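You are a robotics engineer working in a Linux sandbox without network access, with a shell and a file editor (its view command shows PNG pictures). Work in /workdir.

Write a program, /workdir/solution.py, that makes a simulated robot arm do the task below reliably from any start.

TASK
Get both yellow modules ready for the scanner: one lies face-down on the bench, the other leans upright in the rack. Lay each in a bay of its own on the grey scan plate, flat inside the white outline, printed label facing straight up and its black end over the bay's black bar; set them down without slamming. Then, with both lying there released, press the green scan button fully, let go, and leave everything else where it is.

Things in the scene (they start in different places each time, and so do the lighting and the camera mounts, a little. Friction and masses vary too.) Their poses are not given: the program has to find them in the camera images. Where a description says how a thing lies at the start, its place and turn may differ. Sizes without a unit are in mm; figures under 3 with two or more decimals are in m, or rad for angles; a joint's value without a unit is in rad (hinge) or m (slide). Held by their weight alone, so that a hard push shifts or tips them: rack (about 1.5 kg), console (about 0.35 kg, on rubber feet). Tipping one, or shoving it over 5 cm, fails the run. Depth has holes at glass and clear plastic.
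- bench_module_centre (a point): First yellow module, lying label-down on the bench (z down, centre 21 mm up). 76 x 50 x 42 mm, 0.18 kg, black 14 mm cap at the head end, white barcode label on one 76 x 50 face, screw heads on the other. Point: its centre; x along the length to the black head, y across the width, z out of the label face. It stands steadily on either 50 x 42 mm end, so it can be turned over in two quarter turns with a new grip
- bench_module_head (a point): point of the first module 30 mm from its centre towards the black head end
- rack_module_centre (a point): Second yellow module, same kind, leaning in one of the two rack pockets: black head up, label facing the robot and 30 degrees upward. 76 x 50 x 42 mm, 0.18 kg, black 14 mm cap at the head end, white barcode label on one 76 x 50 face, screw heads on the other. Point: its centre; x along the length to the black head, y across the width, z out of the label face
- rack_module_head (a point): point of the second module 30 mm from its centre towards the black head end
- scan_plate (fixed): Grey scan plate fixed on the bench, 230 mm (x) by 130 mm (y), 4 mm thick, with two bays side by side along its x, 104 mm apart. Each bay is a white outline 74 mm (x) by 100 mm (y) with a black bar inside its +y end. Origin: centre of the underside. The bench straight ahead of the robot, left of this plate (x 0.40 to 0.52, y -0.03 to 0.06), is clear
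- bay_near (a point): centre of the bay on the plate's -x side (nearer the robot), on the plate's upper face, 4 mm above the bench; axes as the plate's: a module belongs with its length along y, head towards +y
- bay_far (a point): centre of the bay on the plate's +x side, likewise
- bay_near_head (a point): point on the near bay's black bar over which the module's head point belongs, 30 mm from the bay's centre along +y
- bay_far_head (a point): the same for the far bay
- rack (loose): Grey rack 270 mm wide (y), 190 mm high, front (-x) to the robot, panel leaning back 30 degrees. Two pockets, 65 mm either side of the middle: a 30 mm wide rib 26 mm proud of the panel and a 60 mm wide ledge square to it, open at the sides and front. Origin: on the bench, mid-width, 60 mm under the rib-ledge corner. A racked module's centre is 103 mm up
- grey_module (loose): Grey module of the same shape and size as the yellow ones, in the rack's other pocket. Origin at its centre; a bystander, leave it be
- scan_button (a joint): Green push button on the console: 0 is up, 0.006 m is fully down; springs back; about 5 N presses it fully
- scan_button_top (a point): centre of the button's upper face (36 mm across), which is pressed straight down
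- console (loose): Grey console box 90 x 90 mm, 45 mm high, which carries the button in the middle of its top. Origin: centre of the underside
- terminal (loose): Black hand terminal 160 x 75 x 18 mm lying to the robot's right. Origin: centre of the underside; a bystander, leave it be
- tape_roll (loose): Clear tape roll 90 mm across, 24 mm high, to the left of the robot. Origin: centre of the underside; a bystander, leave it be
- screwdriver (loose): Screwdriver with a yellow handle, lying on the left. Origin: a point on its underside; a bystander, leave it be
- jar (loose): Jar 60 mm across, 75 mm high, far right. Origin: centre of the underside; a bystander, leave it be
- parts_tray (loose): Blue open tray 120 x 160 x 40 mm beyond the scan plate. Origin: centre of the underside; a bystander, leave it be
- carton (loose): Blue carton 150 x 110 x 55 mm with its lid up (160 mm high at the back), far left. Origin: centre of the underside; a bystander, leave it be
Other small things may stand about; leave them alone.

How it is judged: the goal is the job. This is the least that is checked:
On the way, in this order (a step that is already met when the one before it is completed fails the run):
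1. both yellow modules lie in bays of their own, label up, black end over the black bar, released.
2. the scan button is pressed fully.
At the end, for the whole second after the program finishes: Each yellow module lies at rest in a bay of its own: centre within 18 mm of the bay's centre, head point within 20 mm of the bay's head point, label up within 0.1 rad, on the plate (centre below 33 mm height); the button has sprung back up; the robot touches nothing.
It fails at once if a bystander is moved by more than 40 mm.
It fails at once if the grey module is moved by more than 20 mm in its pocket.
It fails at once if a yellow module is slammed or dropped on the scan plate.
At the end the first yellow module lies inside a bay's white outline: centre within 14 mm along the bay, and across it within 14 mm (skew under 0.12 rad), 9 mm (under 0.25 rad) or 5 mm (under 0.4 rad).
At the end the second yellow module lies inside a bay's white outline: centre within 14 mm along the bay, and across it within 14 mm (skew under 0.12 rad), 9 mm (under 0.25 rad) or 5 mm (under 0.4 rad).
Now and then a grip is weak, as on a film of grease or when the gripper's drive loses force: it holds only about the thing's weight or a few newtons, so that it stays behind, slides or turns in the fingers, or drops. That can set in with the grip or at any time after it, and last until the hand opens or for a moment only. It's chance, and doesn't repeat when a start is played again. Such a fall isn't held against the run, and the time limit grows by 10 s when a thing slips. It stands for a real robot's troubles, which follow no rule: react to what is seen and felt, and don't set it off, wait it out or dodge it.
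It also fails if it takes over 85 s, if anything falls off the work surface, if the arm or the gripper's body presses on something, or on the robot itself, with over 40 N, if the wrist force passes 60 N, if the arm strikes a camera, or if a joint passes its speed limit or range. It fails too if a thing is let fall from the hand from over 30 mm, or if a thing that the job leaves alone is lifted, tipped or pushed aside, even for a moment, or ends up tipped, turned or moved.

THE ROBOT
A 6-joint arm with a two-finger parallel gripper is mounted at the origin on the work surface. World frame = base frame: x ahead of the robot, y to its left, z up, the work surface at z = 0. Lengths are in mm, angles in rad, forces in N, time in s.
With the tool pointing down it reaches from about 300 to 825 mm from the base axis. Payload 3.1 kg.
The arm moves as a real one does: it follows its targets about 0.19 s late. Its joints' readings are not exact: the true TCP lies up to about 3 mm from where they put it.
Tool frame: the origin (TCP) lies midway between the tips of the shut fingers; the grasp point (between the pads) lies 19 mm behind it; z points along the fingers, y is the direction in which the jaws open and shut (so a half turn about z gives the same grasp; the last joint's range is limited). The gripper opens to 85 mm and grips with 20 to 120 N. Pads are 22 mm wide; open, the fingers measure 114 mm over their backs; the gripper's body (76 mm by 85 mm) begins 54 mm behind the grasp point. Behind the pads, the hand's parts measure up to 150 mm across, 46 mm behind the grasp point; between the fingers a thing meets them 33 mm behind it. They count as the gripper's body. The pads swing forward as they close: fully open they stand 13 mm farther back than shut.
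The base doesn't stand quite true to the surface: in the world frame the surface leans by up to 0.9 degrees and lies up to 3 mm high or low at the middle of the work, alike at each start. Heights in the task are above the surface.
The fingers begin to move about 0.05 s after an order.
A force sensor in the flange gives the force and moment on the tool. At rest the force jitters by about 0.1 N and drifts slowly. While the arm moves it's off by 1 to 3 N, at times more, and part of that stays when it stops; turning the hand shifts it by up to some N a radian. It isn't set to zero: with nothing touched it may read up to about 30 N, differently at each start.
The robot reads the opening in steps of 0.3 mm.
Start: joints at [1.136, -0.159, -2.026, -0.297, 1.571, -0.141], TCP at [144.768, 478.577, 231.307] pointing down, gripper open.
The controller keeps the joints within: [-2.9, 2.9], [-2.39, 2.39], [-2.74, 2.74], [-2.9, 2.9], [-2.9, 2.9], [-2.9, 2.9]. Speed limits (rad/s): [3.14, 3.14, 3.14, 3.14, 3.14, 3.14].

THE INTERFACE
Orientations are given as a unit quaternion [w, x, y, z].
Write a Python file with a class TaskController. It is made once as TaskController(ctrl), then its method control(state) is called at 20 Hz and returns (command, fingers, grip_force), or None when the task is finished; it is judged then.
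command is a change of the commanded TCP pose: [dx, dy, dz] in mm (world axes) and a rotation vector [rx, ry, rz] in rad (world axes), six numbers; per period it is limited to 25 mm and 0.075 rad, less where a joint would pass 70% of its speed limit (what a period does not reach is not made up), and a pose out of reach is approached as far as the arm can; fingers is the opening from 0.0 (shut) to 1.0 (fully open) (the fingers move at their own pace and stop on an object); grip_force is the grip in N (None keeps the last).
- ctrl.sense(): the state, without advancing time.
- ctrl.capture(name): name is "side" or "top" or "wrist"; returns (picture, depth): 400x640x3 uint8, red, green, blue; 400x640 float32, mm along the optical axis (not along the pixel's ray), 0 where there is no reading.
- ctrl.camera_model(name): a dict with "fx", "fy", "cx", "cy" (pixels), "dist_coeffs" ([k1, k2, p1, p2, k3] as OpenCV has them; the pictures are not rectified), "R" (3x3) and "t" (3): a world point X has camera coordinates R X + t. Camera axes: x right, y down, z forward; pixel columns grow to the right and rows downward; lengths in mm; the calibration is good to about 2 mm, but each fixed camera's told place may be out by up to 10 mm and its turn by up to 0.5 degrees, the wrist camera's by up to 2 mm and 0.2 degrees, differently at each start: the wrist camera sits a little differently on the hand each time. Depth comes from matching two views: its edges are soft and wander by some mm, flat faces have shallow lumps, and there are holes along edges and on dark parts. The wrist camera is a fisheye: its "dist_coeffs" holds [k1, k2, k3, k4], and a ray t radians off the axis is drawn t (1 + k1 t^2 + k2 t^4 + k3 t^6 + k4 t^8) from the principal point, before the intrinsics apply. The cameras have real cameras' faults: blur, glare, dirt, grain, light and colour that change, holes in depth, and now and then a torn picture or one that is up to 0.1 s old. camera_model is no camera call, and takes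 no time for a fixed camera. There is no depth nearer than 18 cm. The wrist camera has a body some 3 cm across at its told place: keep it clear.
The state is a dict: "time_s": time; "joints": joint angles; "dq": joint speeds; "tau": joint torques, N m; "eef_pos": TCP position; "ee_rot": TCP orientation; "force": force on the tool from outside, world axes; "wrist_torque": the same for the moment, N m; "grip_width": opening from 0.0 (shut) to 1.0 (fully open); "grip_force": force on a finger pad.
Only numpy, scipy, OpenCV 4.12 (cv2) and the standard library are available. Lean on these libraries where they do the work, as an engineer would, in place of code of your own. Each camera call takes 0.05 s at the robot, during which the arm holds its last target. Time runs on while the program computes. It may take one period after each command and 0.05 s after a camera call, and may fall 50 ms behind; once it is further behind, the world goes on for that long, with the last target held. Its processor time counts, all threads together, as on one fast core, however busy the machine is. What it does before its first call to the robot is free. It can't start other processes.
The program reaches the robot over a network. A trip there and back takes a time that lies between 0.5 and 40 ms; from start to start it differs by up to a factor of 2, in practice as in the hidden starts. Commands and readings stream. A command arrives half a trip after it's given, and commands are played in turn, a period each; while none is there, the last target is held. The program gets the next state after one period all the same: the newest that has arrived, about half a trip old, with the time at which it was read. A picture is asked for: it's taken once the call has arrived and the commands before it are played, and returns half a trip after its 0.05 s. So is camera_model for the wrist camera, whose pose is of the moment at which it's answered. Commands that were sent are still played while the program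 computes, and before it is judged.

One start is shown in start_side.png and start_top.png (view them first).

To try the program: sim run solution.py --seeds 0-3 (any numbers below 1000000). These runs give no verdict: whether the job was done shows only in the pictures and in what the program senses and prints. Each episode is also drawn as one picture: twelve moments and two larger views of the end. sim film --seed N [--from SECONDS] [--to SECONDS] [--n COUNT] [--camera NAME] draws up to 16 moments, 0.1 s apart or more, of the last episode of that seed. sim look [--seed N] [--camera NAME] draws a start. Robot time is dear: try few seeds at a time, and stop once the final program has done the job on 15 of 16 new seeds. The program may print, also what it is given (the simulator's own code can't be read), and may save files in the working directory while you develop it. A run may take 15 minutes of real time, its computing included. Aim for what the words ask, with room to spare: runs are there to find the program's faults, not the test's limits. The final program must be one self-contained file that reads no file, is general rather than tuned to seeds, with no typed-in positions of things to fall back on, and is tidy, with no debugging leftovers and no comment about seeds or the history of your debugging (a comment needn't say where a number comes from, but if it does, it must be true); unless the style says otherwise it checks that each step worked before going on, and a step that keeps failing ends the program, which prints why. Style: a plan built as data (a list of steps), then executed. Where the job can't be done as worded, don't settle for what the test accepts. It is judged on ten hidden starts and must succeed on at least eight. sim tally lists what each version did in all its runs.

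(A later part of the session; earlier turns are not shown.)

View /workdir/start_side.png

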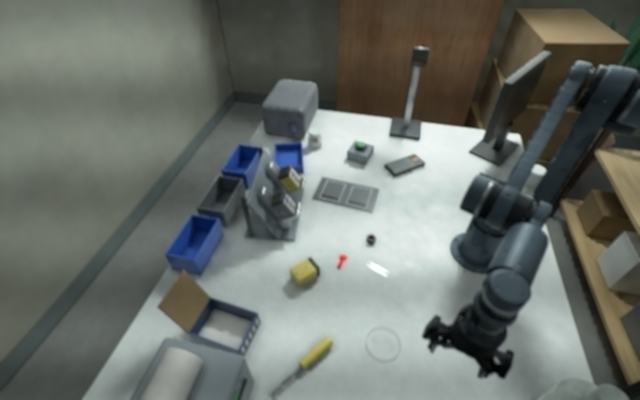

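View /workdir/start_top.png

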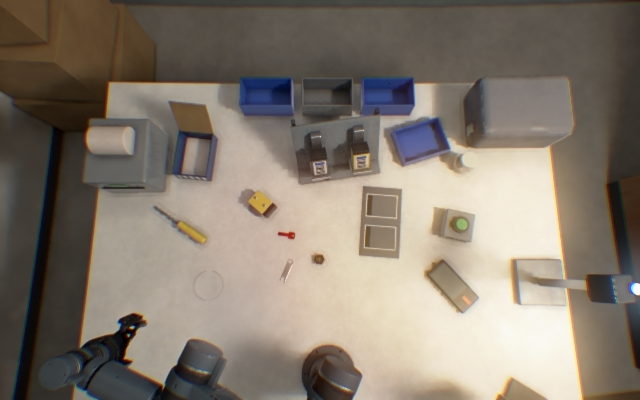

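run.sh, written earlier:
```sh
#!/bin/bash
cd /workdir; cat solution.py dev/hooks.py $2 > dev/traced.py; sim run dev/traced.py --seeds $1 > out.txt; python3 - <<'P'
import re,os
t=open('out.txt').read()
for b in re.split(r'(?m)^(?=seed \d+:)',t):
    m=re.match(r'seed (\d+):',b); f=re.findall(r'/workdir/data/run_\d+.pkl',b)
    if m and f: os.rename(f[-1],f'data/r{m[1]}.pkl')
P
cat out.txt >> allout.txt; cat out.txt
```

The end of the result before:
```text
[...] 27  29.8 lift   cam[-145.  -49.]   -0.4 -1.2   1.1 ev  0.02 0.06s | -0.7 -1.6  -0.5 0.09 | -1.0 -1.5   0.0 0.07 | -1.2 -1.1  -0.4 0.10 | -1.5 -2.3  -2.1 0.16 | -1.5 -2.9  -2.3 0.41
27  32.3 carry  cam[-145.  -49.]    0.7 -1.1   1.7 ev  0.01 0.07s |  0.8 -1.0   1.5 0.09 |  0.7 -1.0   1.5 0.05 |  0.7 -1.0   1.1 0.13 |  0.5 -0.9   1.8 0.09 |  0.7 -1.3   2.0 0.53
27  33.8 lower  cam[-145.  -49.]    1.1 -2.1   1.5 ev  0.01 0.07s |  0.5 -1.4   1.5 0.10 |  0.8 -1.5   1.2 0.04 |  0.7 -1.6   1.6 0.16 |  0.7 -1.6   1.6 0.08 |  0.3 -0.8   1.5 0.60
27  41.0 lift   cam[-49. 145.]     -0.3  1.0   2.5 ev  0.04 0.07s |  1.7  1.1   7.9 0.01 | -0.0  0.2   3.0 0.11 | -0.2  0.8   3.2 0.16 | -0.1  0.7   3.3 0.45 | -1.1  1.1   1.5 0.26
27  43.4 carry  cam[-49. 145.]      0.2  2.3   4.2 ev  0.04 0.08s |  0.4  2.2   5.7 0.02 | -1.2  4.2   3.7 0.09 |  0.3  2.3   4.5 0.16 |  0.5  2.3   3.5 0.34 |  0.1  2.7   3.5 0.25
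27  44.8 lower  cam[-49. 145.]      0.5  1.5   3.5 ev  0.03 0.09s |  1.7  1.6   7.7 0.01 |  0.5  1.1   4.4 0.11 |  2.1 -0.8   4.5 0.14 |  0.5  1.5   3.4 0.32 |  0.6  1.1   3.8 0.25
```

```bash
cd /workdir; PYTHONPATH=dev python3 - <<'EOF'
from ed import *
rep("on_module = patches > 0.3 * stats[:, cv2.CC_STAT_AREA] / 2","on_module = patches > 0.15 * stats[:, cv2.CC_STAT_AREA]")
between('''    def project(self, points):
        flat =''','class View:','''    def project(self, points):
        """Pixels of points in the camera's frame."""
        rays = (points / np.maximum(points[..., 2:], 1.0)).reshape(-1, 1, 3)
        if self.fisheye:
            pixels = cv2.fisheye.distortPoints(rays[..., :2].copy(), self.matrix, self.distortion)
        else:
            pixels, _ = cv2.projectPoints(rays, np.zeros(3), np.zeros(3), self.matrix, self.distortion)
        return pixels.reshape(*points.shape[:-1], 2)


''')
between('''    def set_fingers(self''','''# ---------------------------------------------------------------- the job''','''    def move_fingers(self, openings):
        """Give the fingers one opening a period, then wait until they have stopped."""
        for opening in openings:
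            self.opening = opening
            yield
        yield from self.wait(0.1)
        for _ in range(20):
            before = self.width
            yield from self.wait(0.1)
            if abs(self.width - before) < 0.5:
                break

    def close_on(self, width):
        """Shut the fingers, slowing down where they meet a thing of this width."""
        yield from self.move_fingers([*(width + np.array([3, 3, 3, 1.8, 0.6, -0.6, -1.8])), 0])

    def open(self):
        yield from self.move_fingers([*(self.width + np.array([1.0, 2.0, 3.5])), OPENING])


''')
rep("yield from self.robot.set_fingers(0, slowly_at=gripped_width(hold))","yield from self.robot.close_on(gripped_width(hold))")
rep("yield from self.robot.set_fingers(OPENING, slowly_at=self.robot.width)","yield from self.robot.open()")
rep("yield from self.robot.set_fingers(OPENING)","yield from self.robot.open()")
rep("recover=partial(self.robot.set_fingers, OPENING)","recover=self.robot.open")
rep("    recover: Callable = tuple\n","    recover: Callable | None = None\n")
rep("if attempt > 1:","if attempt > 1 and step.recover:")
rep('''        for self.active in range(2):
''','''        for index in range(2):
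            self.active = index
''')
rep('''        self.transfers = 0
''','''        self.weakened = False  # whether the grip has felt weak since the hold was last measured
        self.transfers = 0
''')
between('''        self.hold = hold

    def check_width''','''    def release(self''','''        self.hold, self.weakened = hold, False

    def feel_grip(self):
        """Note a weak grip, and fail if the fingers have shut on nothing."""
        self.weakened |= not self.robot.grips_firmly
        if abs(self.robot.width - gripped_width(self.hold)) > 5:
            held, self.hold = self.robot.tool @ self.hold, None
            if not self.over_its_place(held):
                self.modules[self.active] = raised(held, half_height(held) - self.bench.height(held[:3, 3]))
            raise StepFailed("it has slipped out of the fingers")

    def over_its_place(self, held):
        return np.linalg.norm((held - self.module)[:2, 3]) < 12 and difference(held, self.module)[1] < 0.3

    def measure_slip(self):
        """How far the module has slid in the hand, and whether it has turned; updates the hold.

        After a grip that has felt weak, slighter evidence in the wrist picture is believed.
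        """
        self.feel_grip()
        needed, self.weakened = 0.035 if self.weakened else 0.13, False
        for _ in range(2):
            seen, evidence = fit_held_module(self.robot.look(), self.robot.tool, self.hold)
            if seen is not None and evidence < needed:
                return 0.0, False
        if seen is None:
            raise StepFailed("it has moved out of sight in the fingers")
        slide, angle = difference(seen, self.hold)
        turned = angle > 0.13
        self.hold = seen if turned else pose(self.hold[:3, :3], seen[:3, 3])
        return slide, turned

    def lift(self):
        yield from self.robot.move_straight(raised(self.robot.target, HOVER), APPROACH, check=self.feel_grip)
        slide, turned = self.measure_slip()
        if slide > 6 or turned or not self.robot.grips_firmly:
            raise StepFailed("it is slipping in the fingers")

    def carry(self, target):
        """Bring the module over its target, making up for a short slide on the way."""
        for _ in range(2):
            tool = target @ np.linalg.inv(self.hold)
            if self.obstacles.clearance(tool[None], self.others)[0] < 0:
                raise StepFailed("it cannot be set down there as it is held")
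            yield from self.travel(raised(tool, HOVER))
            slide, turned = self.measure_slip()
            if turned or slide > 20:
                break
            if slide < 4 or np.linalg.norm((self.robot.target @ self.hold - target)[:2, 3]) < 4:
                return
        raise StepFailed("it is slipping in the fingers")

    def lower(self, target):
        for _ in range(2):
            gap = (self.robot.target @ self.hold - target)[2, 3]
            yield from self.robot.descend(gap, 9, TOUCH_FORCE, check=self.feel_grip)
            if self.measure_slip()[1]:
                raise StepFailed("it has turned in the fingers")
            if (self.robot.tool @ self.hold - target)[2, 3] < 7:
                return
        raise StepFailed("it is held up above the surface")

''')
rep('''        self.check_width()
        held = self.robot.tool @ self.hold
        offset = held[:3, 3] - self.module[:3, 3]
        if np.linalg.norm(offset[:2]) < 12 and difference(held, self.module)[1] < 0.3:
            gap = offset[2]
''','''        self.feel_grip()
        held = self.robot.tool @ self.hold
        if self.over_its_place(held):
            gap = (held - self.module)[2, 3]
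''')
import ed
ed.s=ed.s.replace("self.check_width","self.feel_grip")
save()
EOF
python3 - <<'EOF'
s=open('/workdir/dev/hooks.py').read()
i=s.index("    if r is None: say('   held None')"); j=s.index("    return r\n_look")
s=s[:i]+"""    h,e=r
    if h is None: say('   held None')
    elif e>0.05 or RB[1].weak0: say('   held',(h-hold)[[0,2],3].round(1),round(float(np.degrees(Rotation.from_matrix(h[:3,:3]@hold[:3,:3].T).as_rotvec()[1])),1),'ev',round(float(e),2),'felt' if RB[1].weak0 else '')
"""+s[j:]
s+="""
_ms=Job.measure_slip
def ms(self):
    self.weak0=self.weakened or not self.robot.grips_firmly; return _ms(self)
Job.measure_slip=ms
"""
s=s.replace("(G[:,2]>38)","(G[:,2]>38)&(np.abs(G[:,2]-np.roll(G[:,2],1))<2)")
open('/workdir/dev/hooks.py','w').write(s)
s=open('/workdir/dev/show.py').read().replace("p['hold']); M=","p['hold'])[0]; M=");open('/workdir/dev/show.py','w').write(s)
EOF
export OPENBLAS_NUM_THREADS=1; python3 dev/t3.py | grep survey; dev/run.sh 100-103
```

```text
seed 8 survey 0.01 0.91
seed 9 survey 0.01 0.75
seed 11 survey 0.01 0.58
seed 13 survey 0.01 0.56
seed 21 survey 0.01 0.72
seed 24 survey 0.01 0.62
seed 16 survey 0.01 0.87
seed 100: ran (50.11 s, 3.56 s of it while the program computed)
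  peaks (forces smoothed over 0.04 s; joint_speed as a share of its limit): {'wrist_N': 15.16, 'joint_speed': 0.58}
  printed:
    [  4.6] survey plate [ 471.02 -119.13    0.41] btn [ 468.45 -355.4    62.34] [498.5 165.9  18.3] [ 0.2  -0.98  0.  ] [ 0. -0. -1.] [ 661.  -110.4   98.8] [0.52 0.   0.85] [-0.85  0.04  0.52]
    [  4.6] TRANSFER 1 -> [ 419.  -119.5   21.4] [-0.01  1.    0.  ] [0. 0. 1.] tilts [34. 25.] gaps [23. 21.] cost 3.4
    [  7.3] aim [ 660.9 -109.7   99. ] [ 0.52 -0.02  0.86] [-0.86  0.02  0.52]
    [ 14.7] lower z [ 419.61 -120.39   24.09]
    [ 16.6] release [ 418.9 -120.6   23.7] [-0.  1. -0.] [ 0. -0.  1.] bay off [-1.1  0.1  2.3] -0.006
    [ 16.6] TRANSFER 0 -> [492.   32.   35.1] [0. 0. 1.] [-0. -1.  0.] tilts [45. 45.] gaps [18. 26.] cost 19.1
    [ 18.9] aim [497.  164.2  17.8] [ 0.18 -0.98  0.  ] [ 0.  0. -1.]
    [ 25.8] lower z [493.14  31.8   37.95]
    [ 27.7] release [492.6  32.2  37.1] [0. 0. 1.] [ 0.01 -1.    0.  ]
    [ 27.7] TRANSFER 0 -> [ 523.  -118.7   21.4] [-0.01  1.    0.  ] [0. 0. 1.] tilts [45. 45.] gaps [26. 17.] cost 4.6
    [ 31.4] aim [494.2  35.8  36.7] [-0. -0.  1.] [ 0.02 -1.   -0.  ]
    [ 34.5]    held [ 1.8 -0.4] 3.3 ev 0.01 felt
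    [ 38.5] lower z [ 523.96 -119.17   21.68]
    [ 40.4] release [ 525.4 -120.5   21. ] [-0.01  1.   -0.  ] [-0. -0.  1.] bay off [-1.8 -2.3 -0.4] 0.001
    [ 42.4] inspect_bays [ 473.02 -117.13    0.41] bay off [-1.5 -0.7  0.5] 0.016 bay off [ 0.5 -0.5  1. ] 0.009
    [ 48.5] press_button [ 468.49 -355.21   63.29]
    Done: both modules lie in their bays and the scan button was pressed.
    weak at [ 9.21 20.96 33.45 33.8 ] until [ 9.21 20.96 33.45 33.95]
    /workdir/data/run_1799223875176843250.pkl
seed 101: ran (50.64 s, 3.16 s of it while the program computed)
  peaks (forces smoothed over 0.04 s; joint_speed as a share of its limit): {'wrist_N': 17.67, 'joint_speed': 0.49}
  printed:
    [  4.4] survey plate [ 619.01 -155.13    3.16] btn [ 580.24 -416.96   65.35] [361.3 333.5  23.7] [ 0.55 -0.84  0.  ] [ 0.  0. -1.] [645.9 120.2 103.6] [0.53 0.05 0.85] [-0.84 -0.1   0.53]
    [  4.4] TRANSFER 1 -> [ 671.  -157.1   24.2] [0.04 1.   0.  ] [0. 0. 1.] tilts [33. 25.] gaps [19. 21.] cost 3.8
    [  7.2] aim [645.8 117.8 101.4] [0.51 0.05 0.86] [-0.85 -0.1   0.51]
    [ 14.6] lower z [ 671.95 -157.54   23.02]
    [ 16.4] release [ 672.  -157.7   23. ] [0.04 1.   0.  ] [-0. -0.  1.] bay off [-0.6 -1.  -1.1] 0.001
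    [ 16.4] TRANSFER 0 -> [492.   32.   38.5] [0. 0. 1.] [-0. -1.  0.] tilts [45. 45.] gaps [19. 26.] cost 19.2
    [ 19.0] aim [360.5 332.9  20.9] [ 0.59 -0.81  0.  ] [-0.  0. -1.]
    [ 26.0] lower z [493.29  31.6   38.75]
    [ 27.9] release [493.   32.6  38.1] [ 0. -0.  1.] [ 0.02 -1.   -0.  ]
    [ 27.9] TRANSFER 0 -> [ 567.  -153.2   24.2] [0.04 1.   0.  ] [0. 0. 1.] tilts [45. 45.] gaps [26. 20.] cost 4.6
    [ 31.6] aim [494.2  33.3  37.6] [-0.  0.  1.] [ 0.02 -1.   -0.  ]
    [ 38.7] lower z [ 567.95 -153.56   22.2 ]
    [ 40.6] release [ 569.1 -153.5   22.3] [0.03 1.   0.  ] [ 0. -0.  1.] bay off [-0.3 -2.1 -1.8] 0.004
    [ 42.5] inspect_bays [ 622.01 -154.13    3.15] bay off [-1.5  0.2 -1.6] 0.014 bay off [ 2.1  0.3 -1.4] 0.015
    [ 49.1] press_button [ 582.02 -417.48   63.86]
    Done: both modules lie in their bays and the scan button was pressed.
    weak at [] until []
    /workdir/data/run_1799223877169839516.pkl
seed 102: ran (48.21 s, 3.52 s of it while the program computed)
  peaks (forces smoothed over 0.04 s; joint_speed as a share of its limit): {'wrist_N': 14.24, 'joint_speed': 0.58}
  printed:
    [  4.4] survey plate [ 516.99 -185.12   -2.71] btn [ 442.38 -375.84   60.61] [614.2 143.9  98.1] [0.53 0.06 0.85] [-0.85  0.    0.53] [401.4 318.   17.2] [ 0.31 -0.95  0.  ] [ 0. -0. -1.]
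    [  4.4] TRANSFER 0 -> [ 568.6 -178.8   18.3] [-0.12  0.99  0.  ] [0. 0. 1.] tilts [33. 25.] gaps [ 7. 21.] cost 6.6
    [  7.2] aim [612.8 142.8  99.2] [0.52 0.01 0.86] [-0.85 -0.04  0.52]
    [ 14.6] lower z [ 569.52 -179.34   19.64]
    [ 16.4] release [ 568.8 -179.    19.2] [-0.12  0.99 -0.  ] [-0.  0.  1.] bay off [-0.3 -0.2  1. ] 0.002
    [ 16.4] TRANSFER 1 -> [401.4 318.   34.2] [-0.  0. -1.] [-0.54  0.84  0.  ] tilts [45. 45.] gaps [20. 26.] cost 20.9
    [ 19.1] aim [399.6 314.5  18.7] [ 0.3  -0.95  0.  ] [-0. -0. -1.]
    [ 25.9] lower z [402.11 318.92  37.35]
    [ 27.7] release [401.9 318.4  36.4] [-0. -0. -1.] [-0.54  0.84  0.  ]
    [ 27.7] TRANSFER 1 -> [ 465.4 -191.4   18.3] [-0.12  0.99  0.  ] [0. 0. 1.] tilts [45. 45.] gaps [26. 18.] cost 5.6
    [ 30.1] aim [404.  313.8  35.7] [-0.  0. -1.] [-0.54  0.84  0.  ]
    [ 33.1]    held [-0.6  4.5] 5.8 ev 0.07 
    [ 35.6]    held [0.5 4. ] 5.6 ev 0.06 
    [ 37.0] lower z [ 466.3  -191.87   21.3 ]
    [ 38.8] release [ 465.3 -192.2   20.4] [-0.13  0.99  0.  ] [-0. -0.  1.] bay off [-0.8  0.2  2.2] 0.006
    [ 40.8] inspect_bays [ 512.99 -184.12   -2.7 ] bay off [ 1.1 -4.4  0.1] 0.015 bay off [-4.6 -4.4  0.6] 0.002
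    [ 46.7] press_button [ 438.95 -375.11   61.02]
    Done: both modules lie in their bays and the scan button was pressed.
    weak at [] until []
    /workdir/data/run_1799223875118210068.pkl
seed 103: ran (48.56 s, 3.08 s of it while the program computed)
  peaks (forces smoothed over 0.04 s; joint_speed as a share of its limit): {'wrist_N': 17.85, 'joint_speed': 0.5}
  printed:
    [  4.5] survey plate [ 534.02 -176.14    1.45] btn [ 440.22 -404.75   64.42] [634.8 153.9 101.8] [0.54 0.08 0.84] [-0.83 -0.11  0.54] [342.4 401.6  22.3] [-0.2  -0.98 -0.  ] [ 0.  0. -1.]
    [  4.5] TRANSFER 0 -> [ 584.6 -164.2   22.5] [-0.23  0.97  0.  ] [0. 0. 1.] tilts [32. 25.] gaps [22. 21.] cost 4.0
    [  7.3] aim [634.8 152.3 100.8] [0.51 0.07 0.86] [-0.85 -0.12  0.52]
    [ 13.2]    held [4.7 2.1] 3.1 ev 0.02 felt
    [ 14.5]    held [3.7 2.1] 2.3 ev 0.06 
    [ 14.5] lower z [ 585.69 -164.68   27.85]
    [ 16.4] release [ 586.4 -163.    22.5] [-0.22  0.97  0.  ] [ 0. -0.  1.] bay off [ 0.7 -2.   0. ] -0.008
    [ 16.4] TRANSFER 1 -> [492.   32.   36.8] [ 0.  0. -1.] [0. 1. 0.] tilts [45. 45.] gaps [19. 26.] cost 21.8
    [ 19.2] aim [342.6 399.3  22.2] [-0.24 -0.97 -0.  ] [-0.  0. -1.]
    [ 26.3] lower z [493.53  32.    36.21]
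    [ 28.1] release [493.2  31.4  35.4] [-0. -0. -1.] [0.01 1.   0.  ]
    [ 28.1] TRANSFER 1 -> [ 483.4 -188.1   22.5] [-0.23  0.97  0.  ] [0. 0. 1.] tilts [45. 45.] gaps [26. 20.] cost 5.0
    [ 30.5] aim [492.6  31.2  36.2] [ 0.  0. -1.] [ 0.02  1.   -0.  ]
    [ 37.0]    held [-3.3  5.1] 1.0 ev 0.03 felt
    [ 37.0] lower z [ 484.01 -188.33   29.45]
    [ 38.9] release [ 484.1 -191.3   21.2] [-0.24  0.97  0.  ] [ 0. -0.  1.] bay off [-3.3  0.1 -1.2] 0.009
    [ 40.9] inspect_bays [ 535.02 -177.14    1.44] bay off [ 2.8 -0.3 -0.5] -0.009 bay off [-1.9  1.2  0.2] -0.007
    [ 47.0] press_button [ 438.6  -406.79   64.11]
    Done: both modules lie in their bays and the scan button was pressed.
    weak at [12.59] until [12.59]
    /workdir/data/run_1799223877206683632.pkl
seed 100 drawn, picture: /workdir/pics/film_18_100.png
seed 101 drawn, picture: /workdir/pics/film_18_101.png
seed 102 drawn, picture: /workdir/pics/film_18_102.png
seed 103 drawn, picture: /workdir/pics/film_18_103.png
4 run
```

```bash
cd /workdir; python3 dev/show.py 103 9 40; python3 - <<'EOF'
import sys; sys.path.insert(0,'dev')
from show import *
L,P,E=load(103)
for l in L:
    t=l[0]['time_s']
    if 12.4<t<12.8 or 14.2<t<15.2 or 36.3<t<37.7: print(round(t,2),l[0]['force'].round(1),round(l[0]['eef_pos'][2],1),round(l[1][2,3],1),round(l[0]['grip_width']*85,1),round(l[0]['grip_force']))
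EOF
python3 dev/ends.py 100 101 102 103
```

View /workdir/m.png

View /workdir/m3.png

```text
12.44 [3.4 1.6 8.2] 117.4 70.9 48.9 72
12.49 [2.1 1.8 7.4] 108.8 62.9 48.9 72
12.54 [2.3 1.4 7.9] 100.0 56.9 49.5 17
12.59 [2.4 0.7 7.3] 91.2 52.7 49.5 12
12.64 [2.2 0.2 7.9] 82.2 50.5 48.6 78
12.69 [2.1 0.5 7.1] 73.8 50.2 48.6 78
12.74 [2.2 1.1 6.8] 66.6 50.2 48.6 78
12.79 [2.2 0.6 6.5] 60.7 50.2 48.6 78
14.25 [1.2 1.  7.3] 22.8 18.3 48.6 78
14.3 [1.4 1.3 7.5] 21.8 17.6 48.6 78
14.35 [1.3 1.8 7.9] 21.0 16.9 48.6 78
14.4 [ 0.9  1.8 10.4] 20.8 16.2 48.6 78
14.45 [ 0.3  1.9 12.7] 20.7 20.7 48.6 79
14.5 [ 0.6  2.2 13.8] 20.6 20.7 48.6 79
14.75 [ 0.   1.2 15.5] 20.4 20.7 48.6 79
14.8 [ 2.7  0.3 13.2] 20.2 20.7 49.2 29
14.85 [ 0.7 -1.2 10.4] 18.9 20.7 50.4 0
14.9 [0.9 0.7 7.9] 17.3 20.7 51.6 0
14.95 [2.  0.7 9. ] 18.1 20.7 53.4 0
15.0 [2.  0.8 8.5] 18.6 20.7 60.2 0
15.05 [1.9 0.8 8.4] 19.1 20.7 67.3 0
15.1 [1.7 0.9 8.5] 19.7 20.7 71.8 0
15.15 [1.6 0.9 8.7] 20.1 20.7 72.1 0
36.32 [0.9 1.5 8.1] 54.3 42.8 48.9 72
36.37 [1.4 1.2 7.3] 53.0 40.3 48.9 72
36.42 [1.9 1.6 7.6] 51.7 37.8 48.9 72
36.47 [2.  1.1 8.1] 50.1 35.3 48.9 72
36.52 [1.7 0.6 7.6] 47.7 32.8 48.9 72
36.57 [1.3 1.  6.8] 44.7 30.4 48.9 72
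36.62 [1.7 1.7 8. ] 41.8 28.8 49.5 15
36.67 [0.8 1.6 6.8] 39.2 27.6 48.6 76
36.72 [1.5 1.  6.9] 36.5 26.8 48.6 76
36.77 [1.2 0.9 7.1] 34.0 26.1 48.6 76
36.82 [1.1 1.  7.1] 31.9 25.4 48.6 76
36.87 [1.3 1.2 7.2] 30.1 24.7 48.6 76
36.92 [1.9 1.  7. ] 28.8 24.0 48.6 76
36.97 [ 0.2  1.8 14.5] 28.0 28.0 48.6 77
37.02 [-1.6  1.5 20.8] 27.8 28.0 48.6 77
37.26 [-2.3  1.2 23.7] 27.7 28.0 48.6 78
37.31 [-0.1  2.  18.6] 27.7 28.0 49.5 29
37.36 [1.4 0.9 8.7] 27.1 28.0 50.4 0
37.41 [1.1 1.1 7.8] 26.8 28.0 51.6 0
37.46 [2.1 0.3 9.4] 27.3 28.0 53.4 0
37.51 [1.7 0.9 8.5] 26.9 28.0 60.2 0
37.56 [2.  0.9 8.5] 27.0 28.0 67.3 0
37.61 [1.6 0.8 9.2] 27.2 28.0 71.8 0
37.66 [1.5 1.  8.2] 26.8 28.0 72.1 0
```

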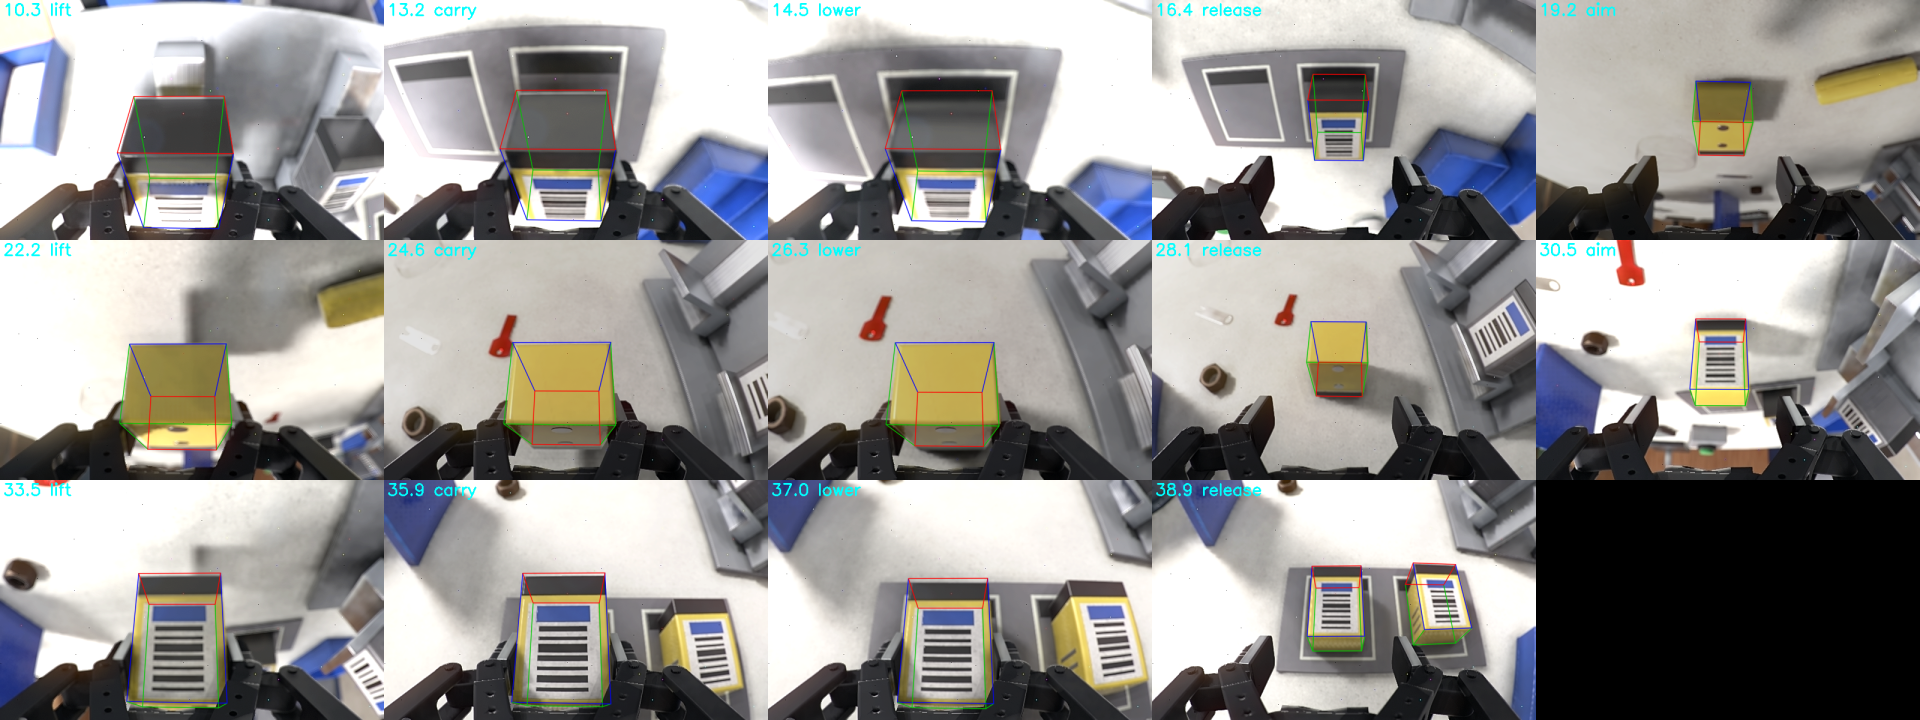

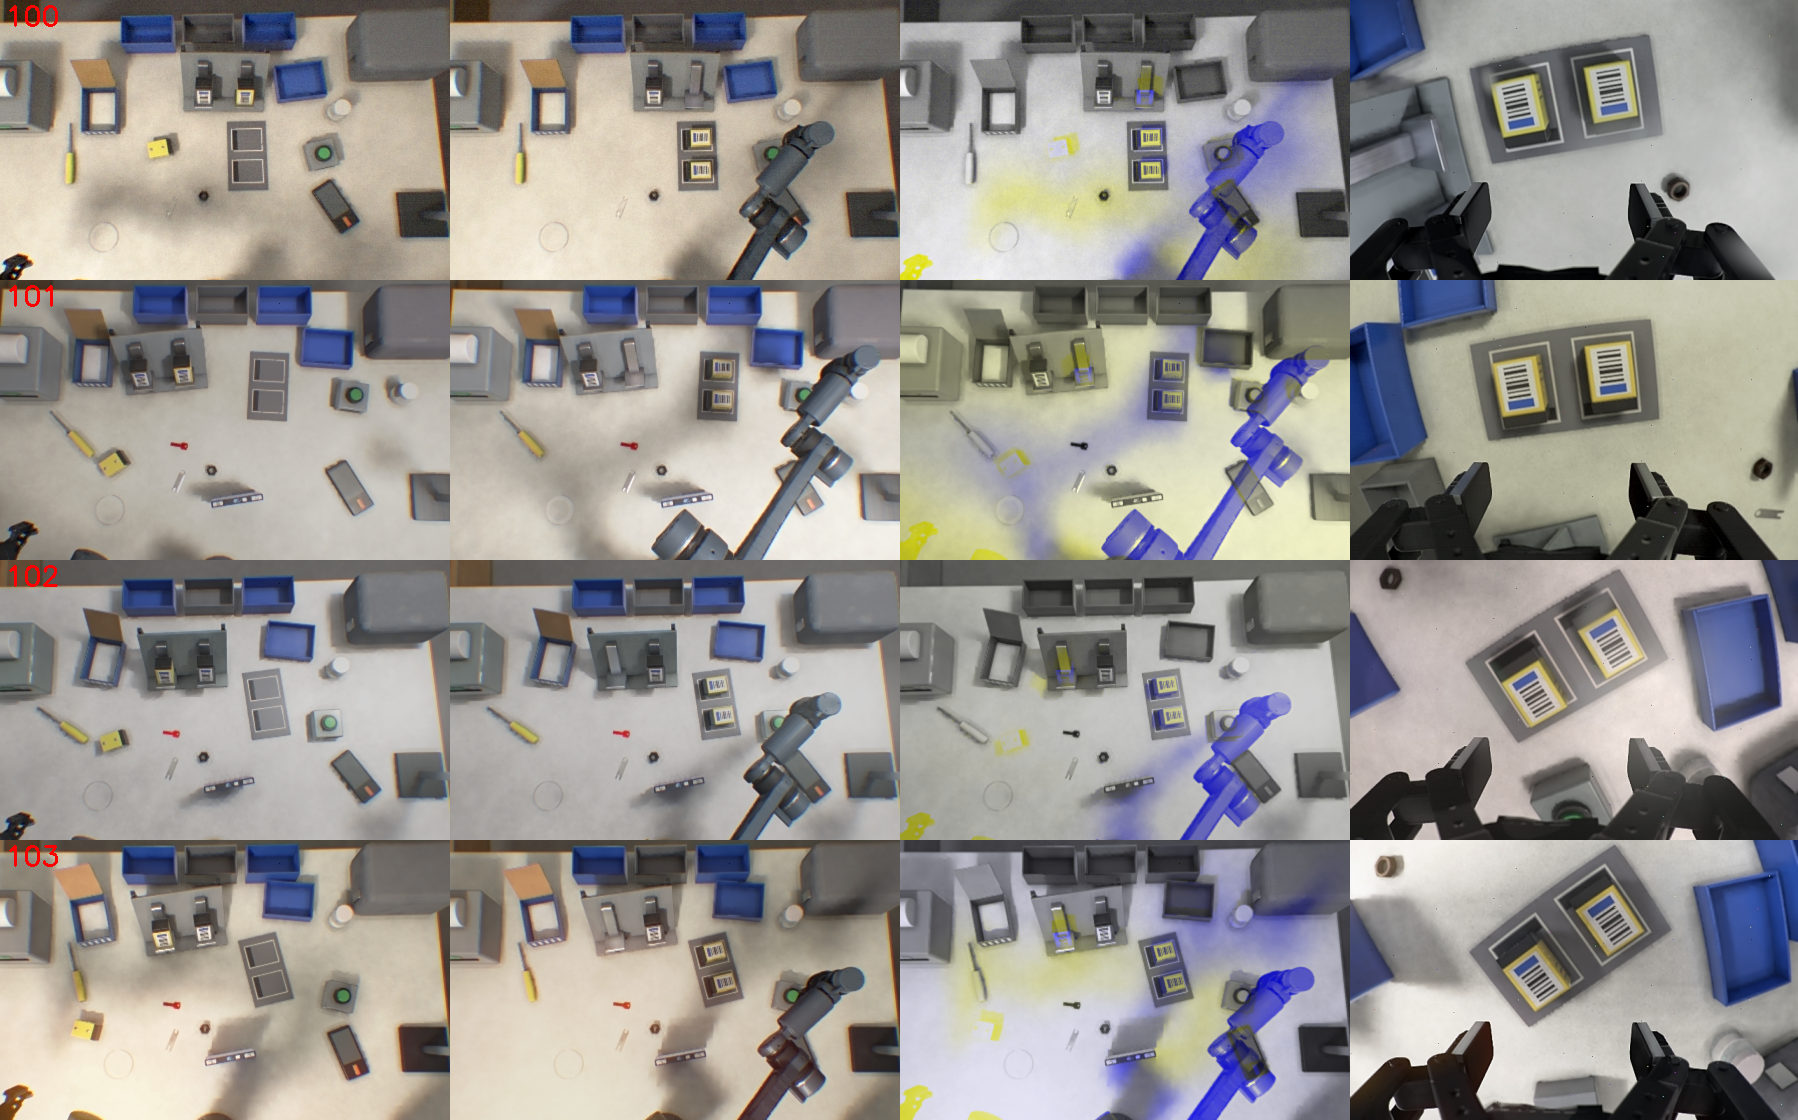

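```bash
cd /workdir; PYTHONPATH=dev python3 - <<'EOF'
from ed import *
rep('''    def descend(self, gap, overshoot, force, top_speed=LOWER, check=lambda: None):
        """Go down to a surface expected gap below, the last part at a creep. True if force was met."""
''','''    def descend(self, gap, overshoot, force, unsure=lambda: False):
        """Go down to a surface expected gap below; True if the force was met.

        The last part is taken at a creep, and all of it slowly while unsure says so.
        """
''')
rep('''            speed = min(speed + 20, top_speed, max''','''            speed = min(speed + 20, 1.7 * CREEP if unsure() else LOWER, max''')
rep('''            yield
            check()
            push =''','''            yield
            push =''')
rep('''        self.weakened = False  # whether the grip has felt weak since the hold was last measured
''','''        self.weakened = False  # whether the grip has felt weak since the hold was last measured
        self.suspect = False  # whether it has been weak at all since the fingers shut
''')
rep("self.hold, self.weakened = hold, False","self.hold, self.weakened, self.suspect = hold, False, False")
rep('''        """Note a weak grip, and fail if the fingers have shut on nothing."""
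        self.weakened |= not self.robot.grips_firmly
''','''        """Whether the grip has been weak; fails if the fingers have shut on nothing."""
        if not self.robot.grips_firmly:
            self.weakened = self.suspect = True
''')
rep('''            raise StepFailed("it has slipped out of the fingers")
''','''            raise StepFailed("it has slipped out of the fingers")
        return self.suspect
''')
rep("needed, self.weakened = 0.035 if self.weakened else 0.13, False","needed, self.weakened = 0.015 if self.weakened else 0.13, False")
rep('''        turned = angle > 0.13
''','''        turned = angle > 0.13
        self.suspect = True
''')
rep("self.robot.descend(gap, 9, TOUCH_FORCE, check=self.feel_grip)","self.robot.descend(gap, 9, TOUCH_FORCE, unsure=self.feel_grip)")
rep("[2, 3] < 7:","[2, 3] < (10 if self.suspect else 7):")
rep("yield from self.robot.descend(gap, 5, TOUCH_FORCE, top_speed=2 * CREEP, check=self.feel_grip)","yield from self.robot.descend(gap, 8, TOUCH_FORCE, unsure=self.feel_grip)")
rep('''        self.feel_grip()
        held = self.robot.tool @ self.hold
        if self.over''','''        self.suspect = True
        self.feel_grip()
        held = self.robot.tool @ self.hold
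        if self.over''')
save()
EOF
cat > dev/t7.py <<'EOF'
from t3 import *
from show import load
import collections
class FR2(FR):
    def __init__(s,P): s.P=[p['v'] for p in P]; s.tool=s.target=tool_pose([*START_TCP,0,0,START_YAW]); s.state={'time_s':0}
    def look(s,n='wrist'): return s.P.pop(0)
def mk2(s):
    j=Job(FR2(load(s)[1])); list(j.take_overview()); list(j.survey()); return j
def solve(j):
    n=0;cpu=0
    while True:
        t=time.time(); tr=j.next_transfer(); cpu=max(cpu,time.time()-t)
        if not tr: return n,cpu
        n+=1
        if n>7: return 'loop',cpu
        o=j.obstacles; a=j.module@tr.grip; b=tr.target@tr.grip
        o.path(j.robot.target,backed_off(a,STANDOFF),j.modules); o.path(raised(a,HOVER),raised(b,HOVER),j.others,np.linalg.inv(tr.grip))
        j.modules[j.active]=tr.target; j.robot.target=backed_off(b,STANDOFF)
if __name__=='__main__':
  rng=np.random.default_rng(1); C=collections.Counter()
  for s in sys.argv[1:]:
    j=mk2(s); M0=list(j.modules); bench=int(np.argmin([m[2,3] for m in M0]))
    for k in range(25):
        f=rng.integers(6); R=turn(rng.uniform(0,7)*UP)@(ON_END+ON_FACE)[f]
        src=M0[rng.integers(2)][:2,3]; dst=j.bays[rng.integers(2)][:2,3]; xy=src+(dst-src)*rng.uniform()+rng.normal(size=2)*30
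        m=pose(R,j.bench.point(xy,half_height(R))); other=M0[bench] if rng.random()<.4 else j.bays[rng.integers(2)]
        G=to_world(m,np.array(list(itertools.product(*[np.linspace(-h,h,9) for h in HALF])))); c,_=j.obstacles.cells(G)
        if j.obstacles.heights[c].max()>12 or module_distance(other,G).min()<0: continue
        j.modules=[m,other]; j.robot.target=j.viewpoint(m[:3,3])
        try: r=solve(j); r=(r[0],)
        except StepFailed as e: r=(str(e),); print(s,f,xy.round(),'other',difference(j.modules[0],j.modules[1])[0].round(),j.modules[0][:3,3].round(),e)
        C[(f,)+r]+=1
  for k in sorted(C,key=str): print(k,C[k])
EOF
export OPENBLAS_NUM_THREADS=1; python3 dev/t7.py 8 16 21 24 27 100 101 102 103
```

```text
8 4 [ 500. -223.] other 76.0 [ 500. -223.   23.] there is no clear way to take a module to a bay
8 4 [406. -43.] other 253.0 [406. -43.  24.] there is no clear way to take a module to a bay
8 4 [ 524. -234.] other 115.0 [ 524. -234.   23.] there is no clear way to take a module to a bay
16 5 [481.  52.] other 335.0 [481.  52.  23.] there is no clear way to take a module to a bay
21 4 [ 458. -238.] other 79.0 [ 458. -238.   22.] there is no clear way to take a module to a bay
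24 5 [505. 109.] other 223.0 [505. 109.  27.] there is no clear way to take a module to a bay
101 2 [697.  -1.] other 200.0 [697.  -1.  21.] there is no clear way to take a module to a bay
101 4 [535.  62.] other 217.0 [535.  62.  25.] there is no clear way to take a module to a bay
102 3 [528.  47.] other 230.0 [528.  47.  15.] there is no clear way to take a module to a bay
(np.int64(0), 1) 6
(np.int64(0), 2) 11
(np.int64(0), 3) 8
(np.int64(0), 4) 4
(np.int64(0), 5) 2
(np.int64(1), 1) 5
(np.int64(1), 2) 6
(np.int64(1), 3) 5
(np.int64(1), 4) 1
(np.int64(2), 'there is no clear way to take a module to a bay') 1
(np.int64(2), 1) 15
(np.int64(2), 3) 6
(np.int64(2), 4) 2
(np.int64(3), 'there is no clear way to take a module to a bay') 1
(np.int64(3), 2) 15
(np.int64(3), 3) 6
(np.int64(3), 4) 4
(np.int64(3), 5) 5
(np.int64(4), 'there is no clear way to take a module to a bay') 5
(np.int64(4), 2) 5
(np.int64(4), 3) 3
(np.int64(4), 4) 4
(np.int64(5), 'there is no clear way to take a module to a bay') 2
(np.int64(5), 2) 7
(np.int64(5), 3) 2
(np.int64(5), 4) 8
(np.int64(5), 5) 2
(np.int64(5), 6) 1
```

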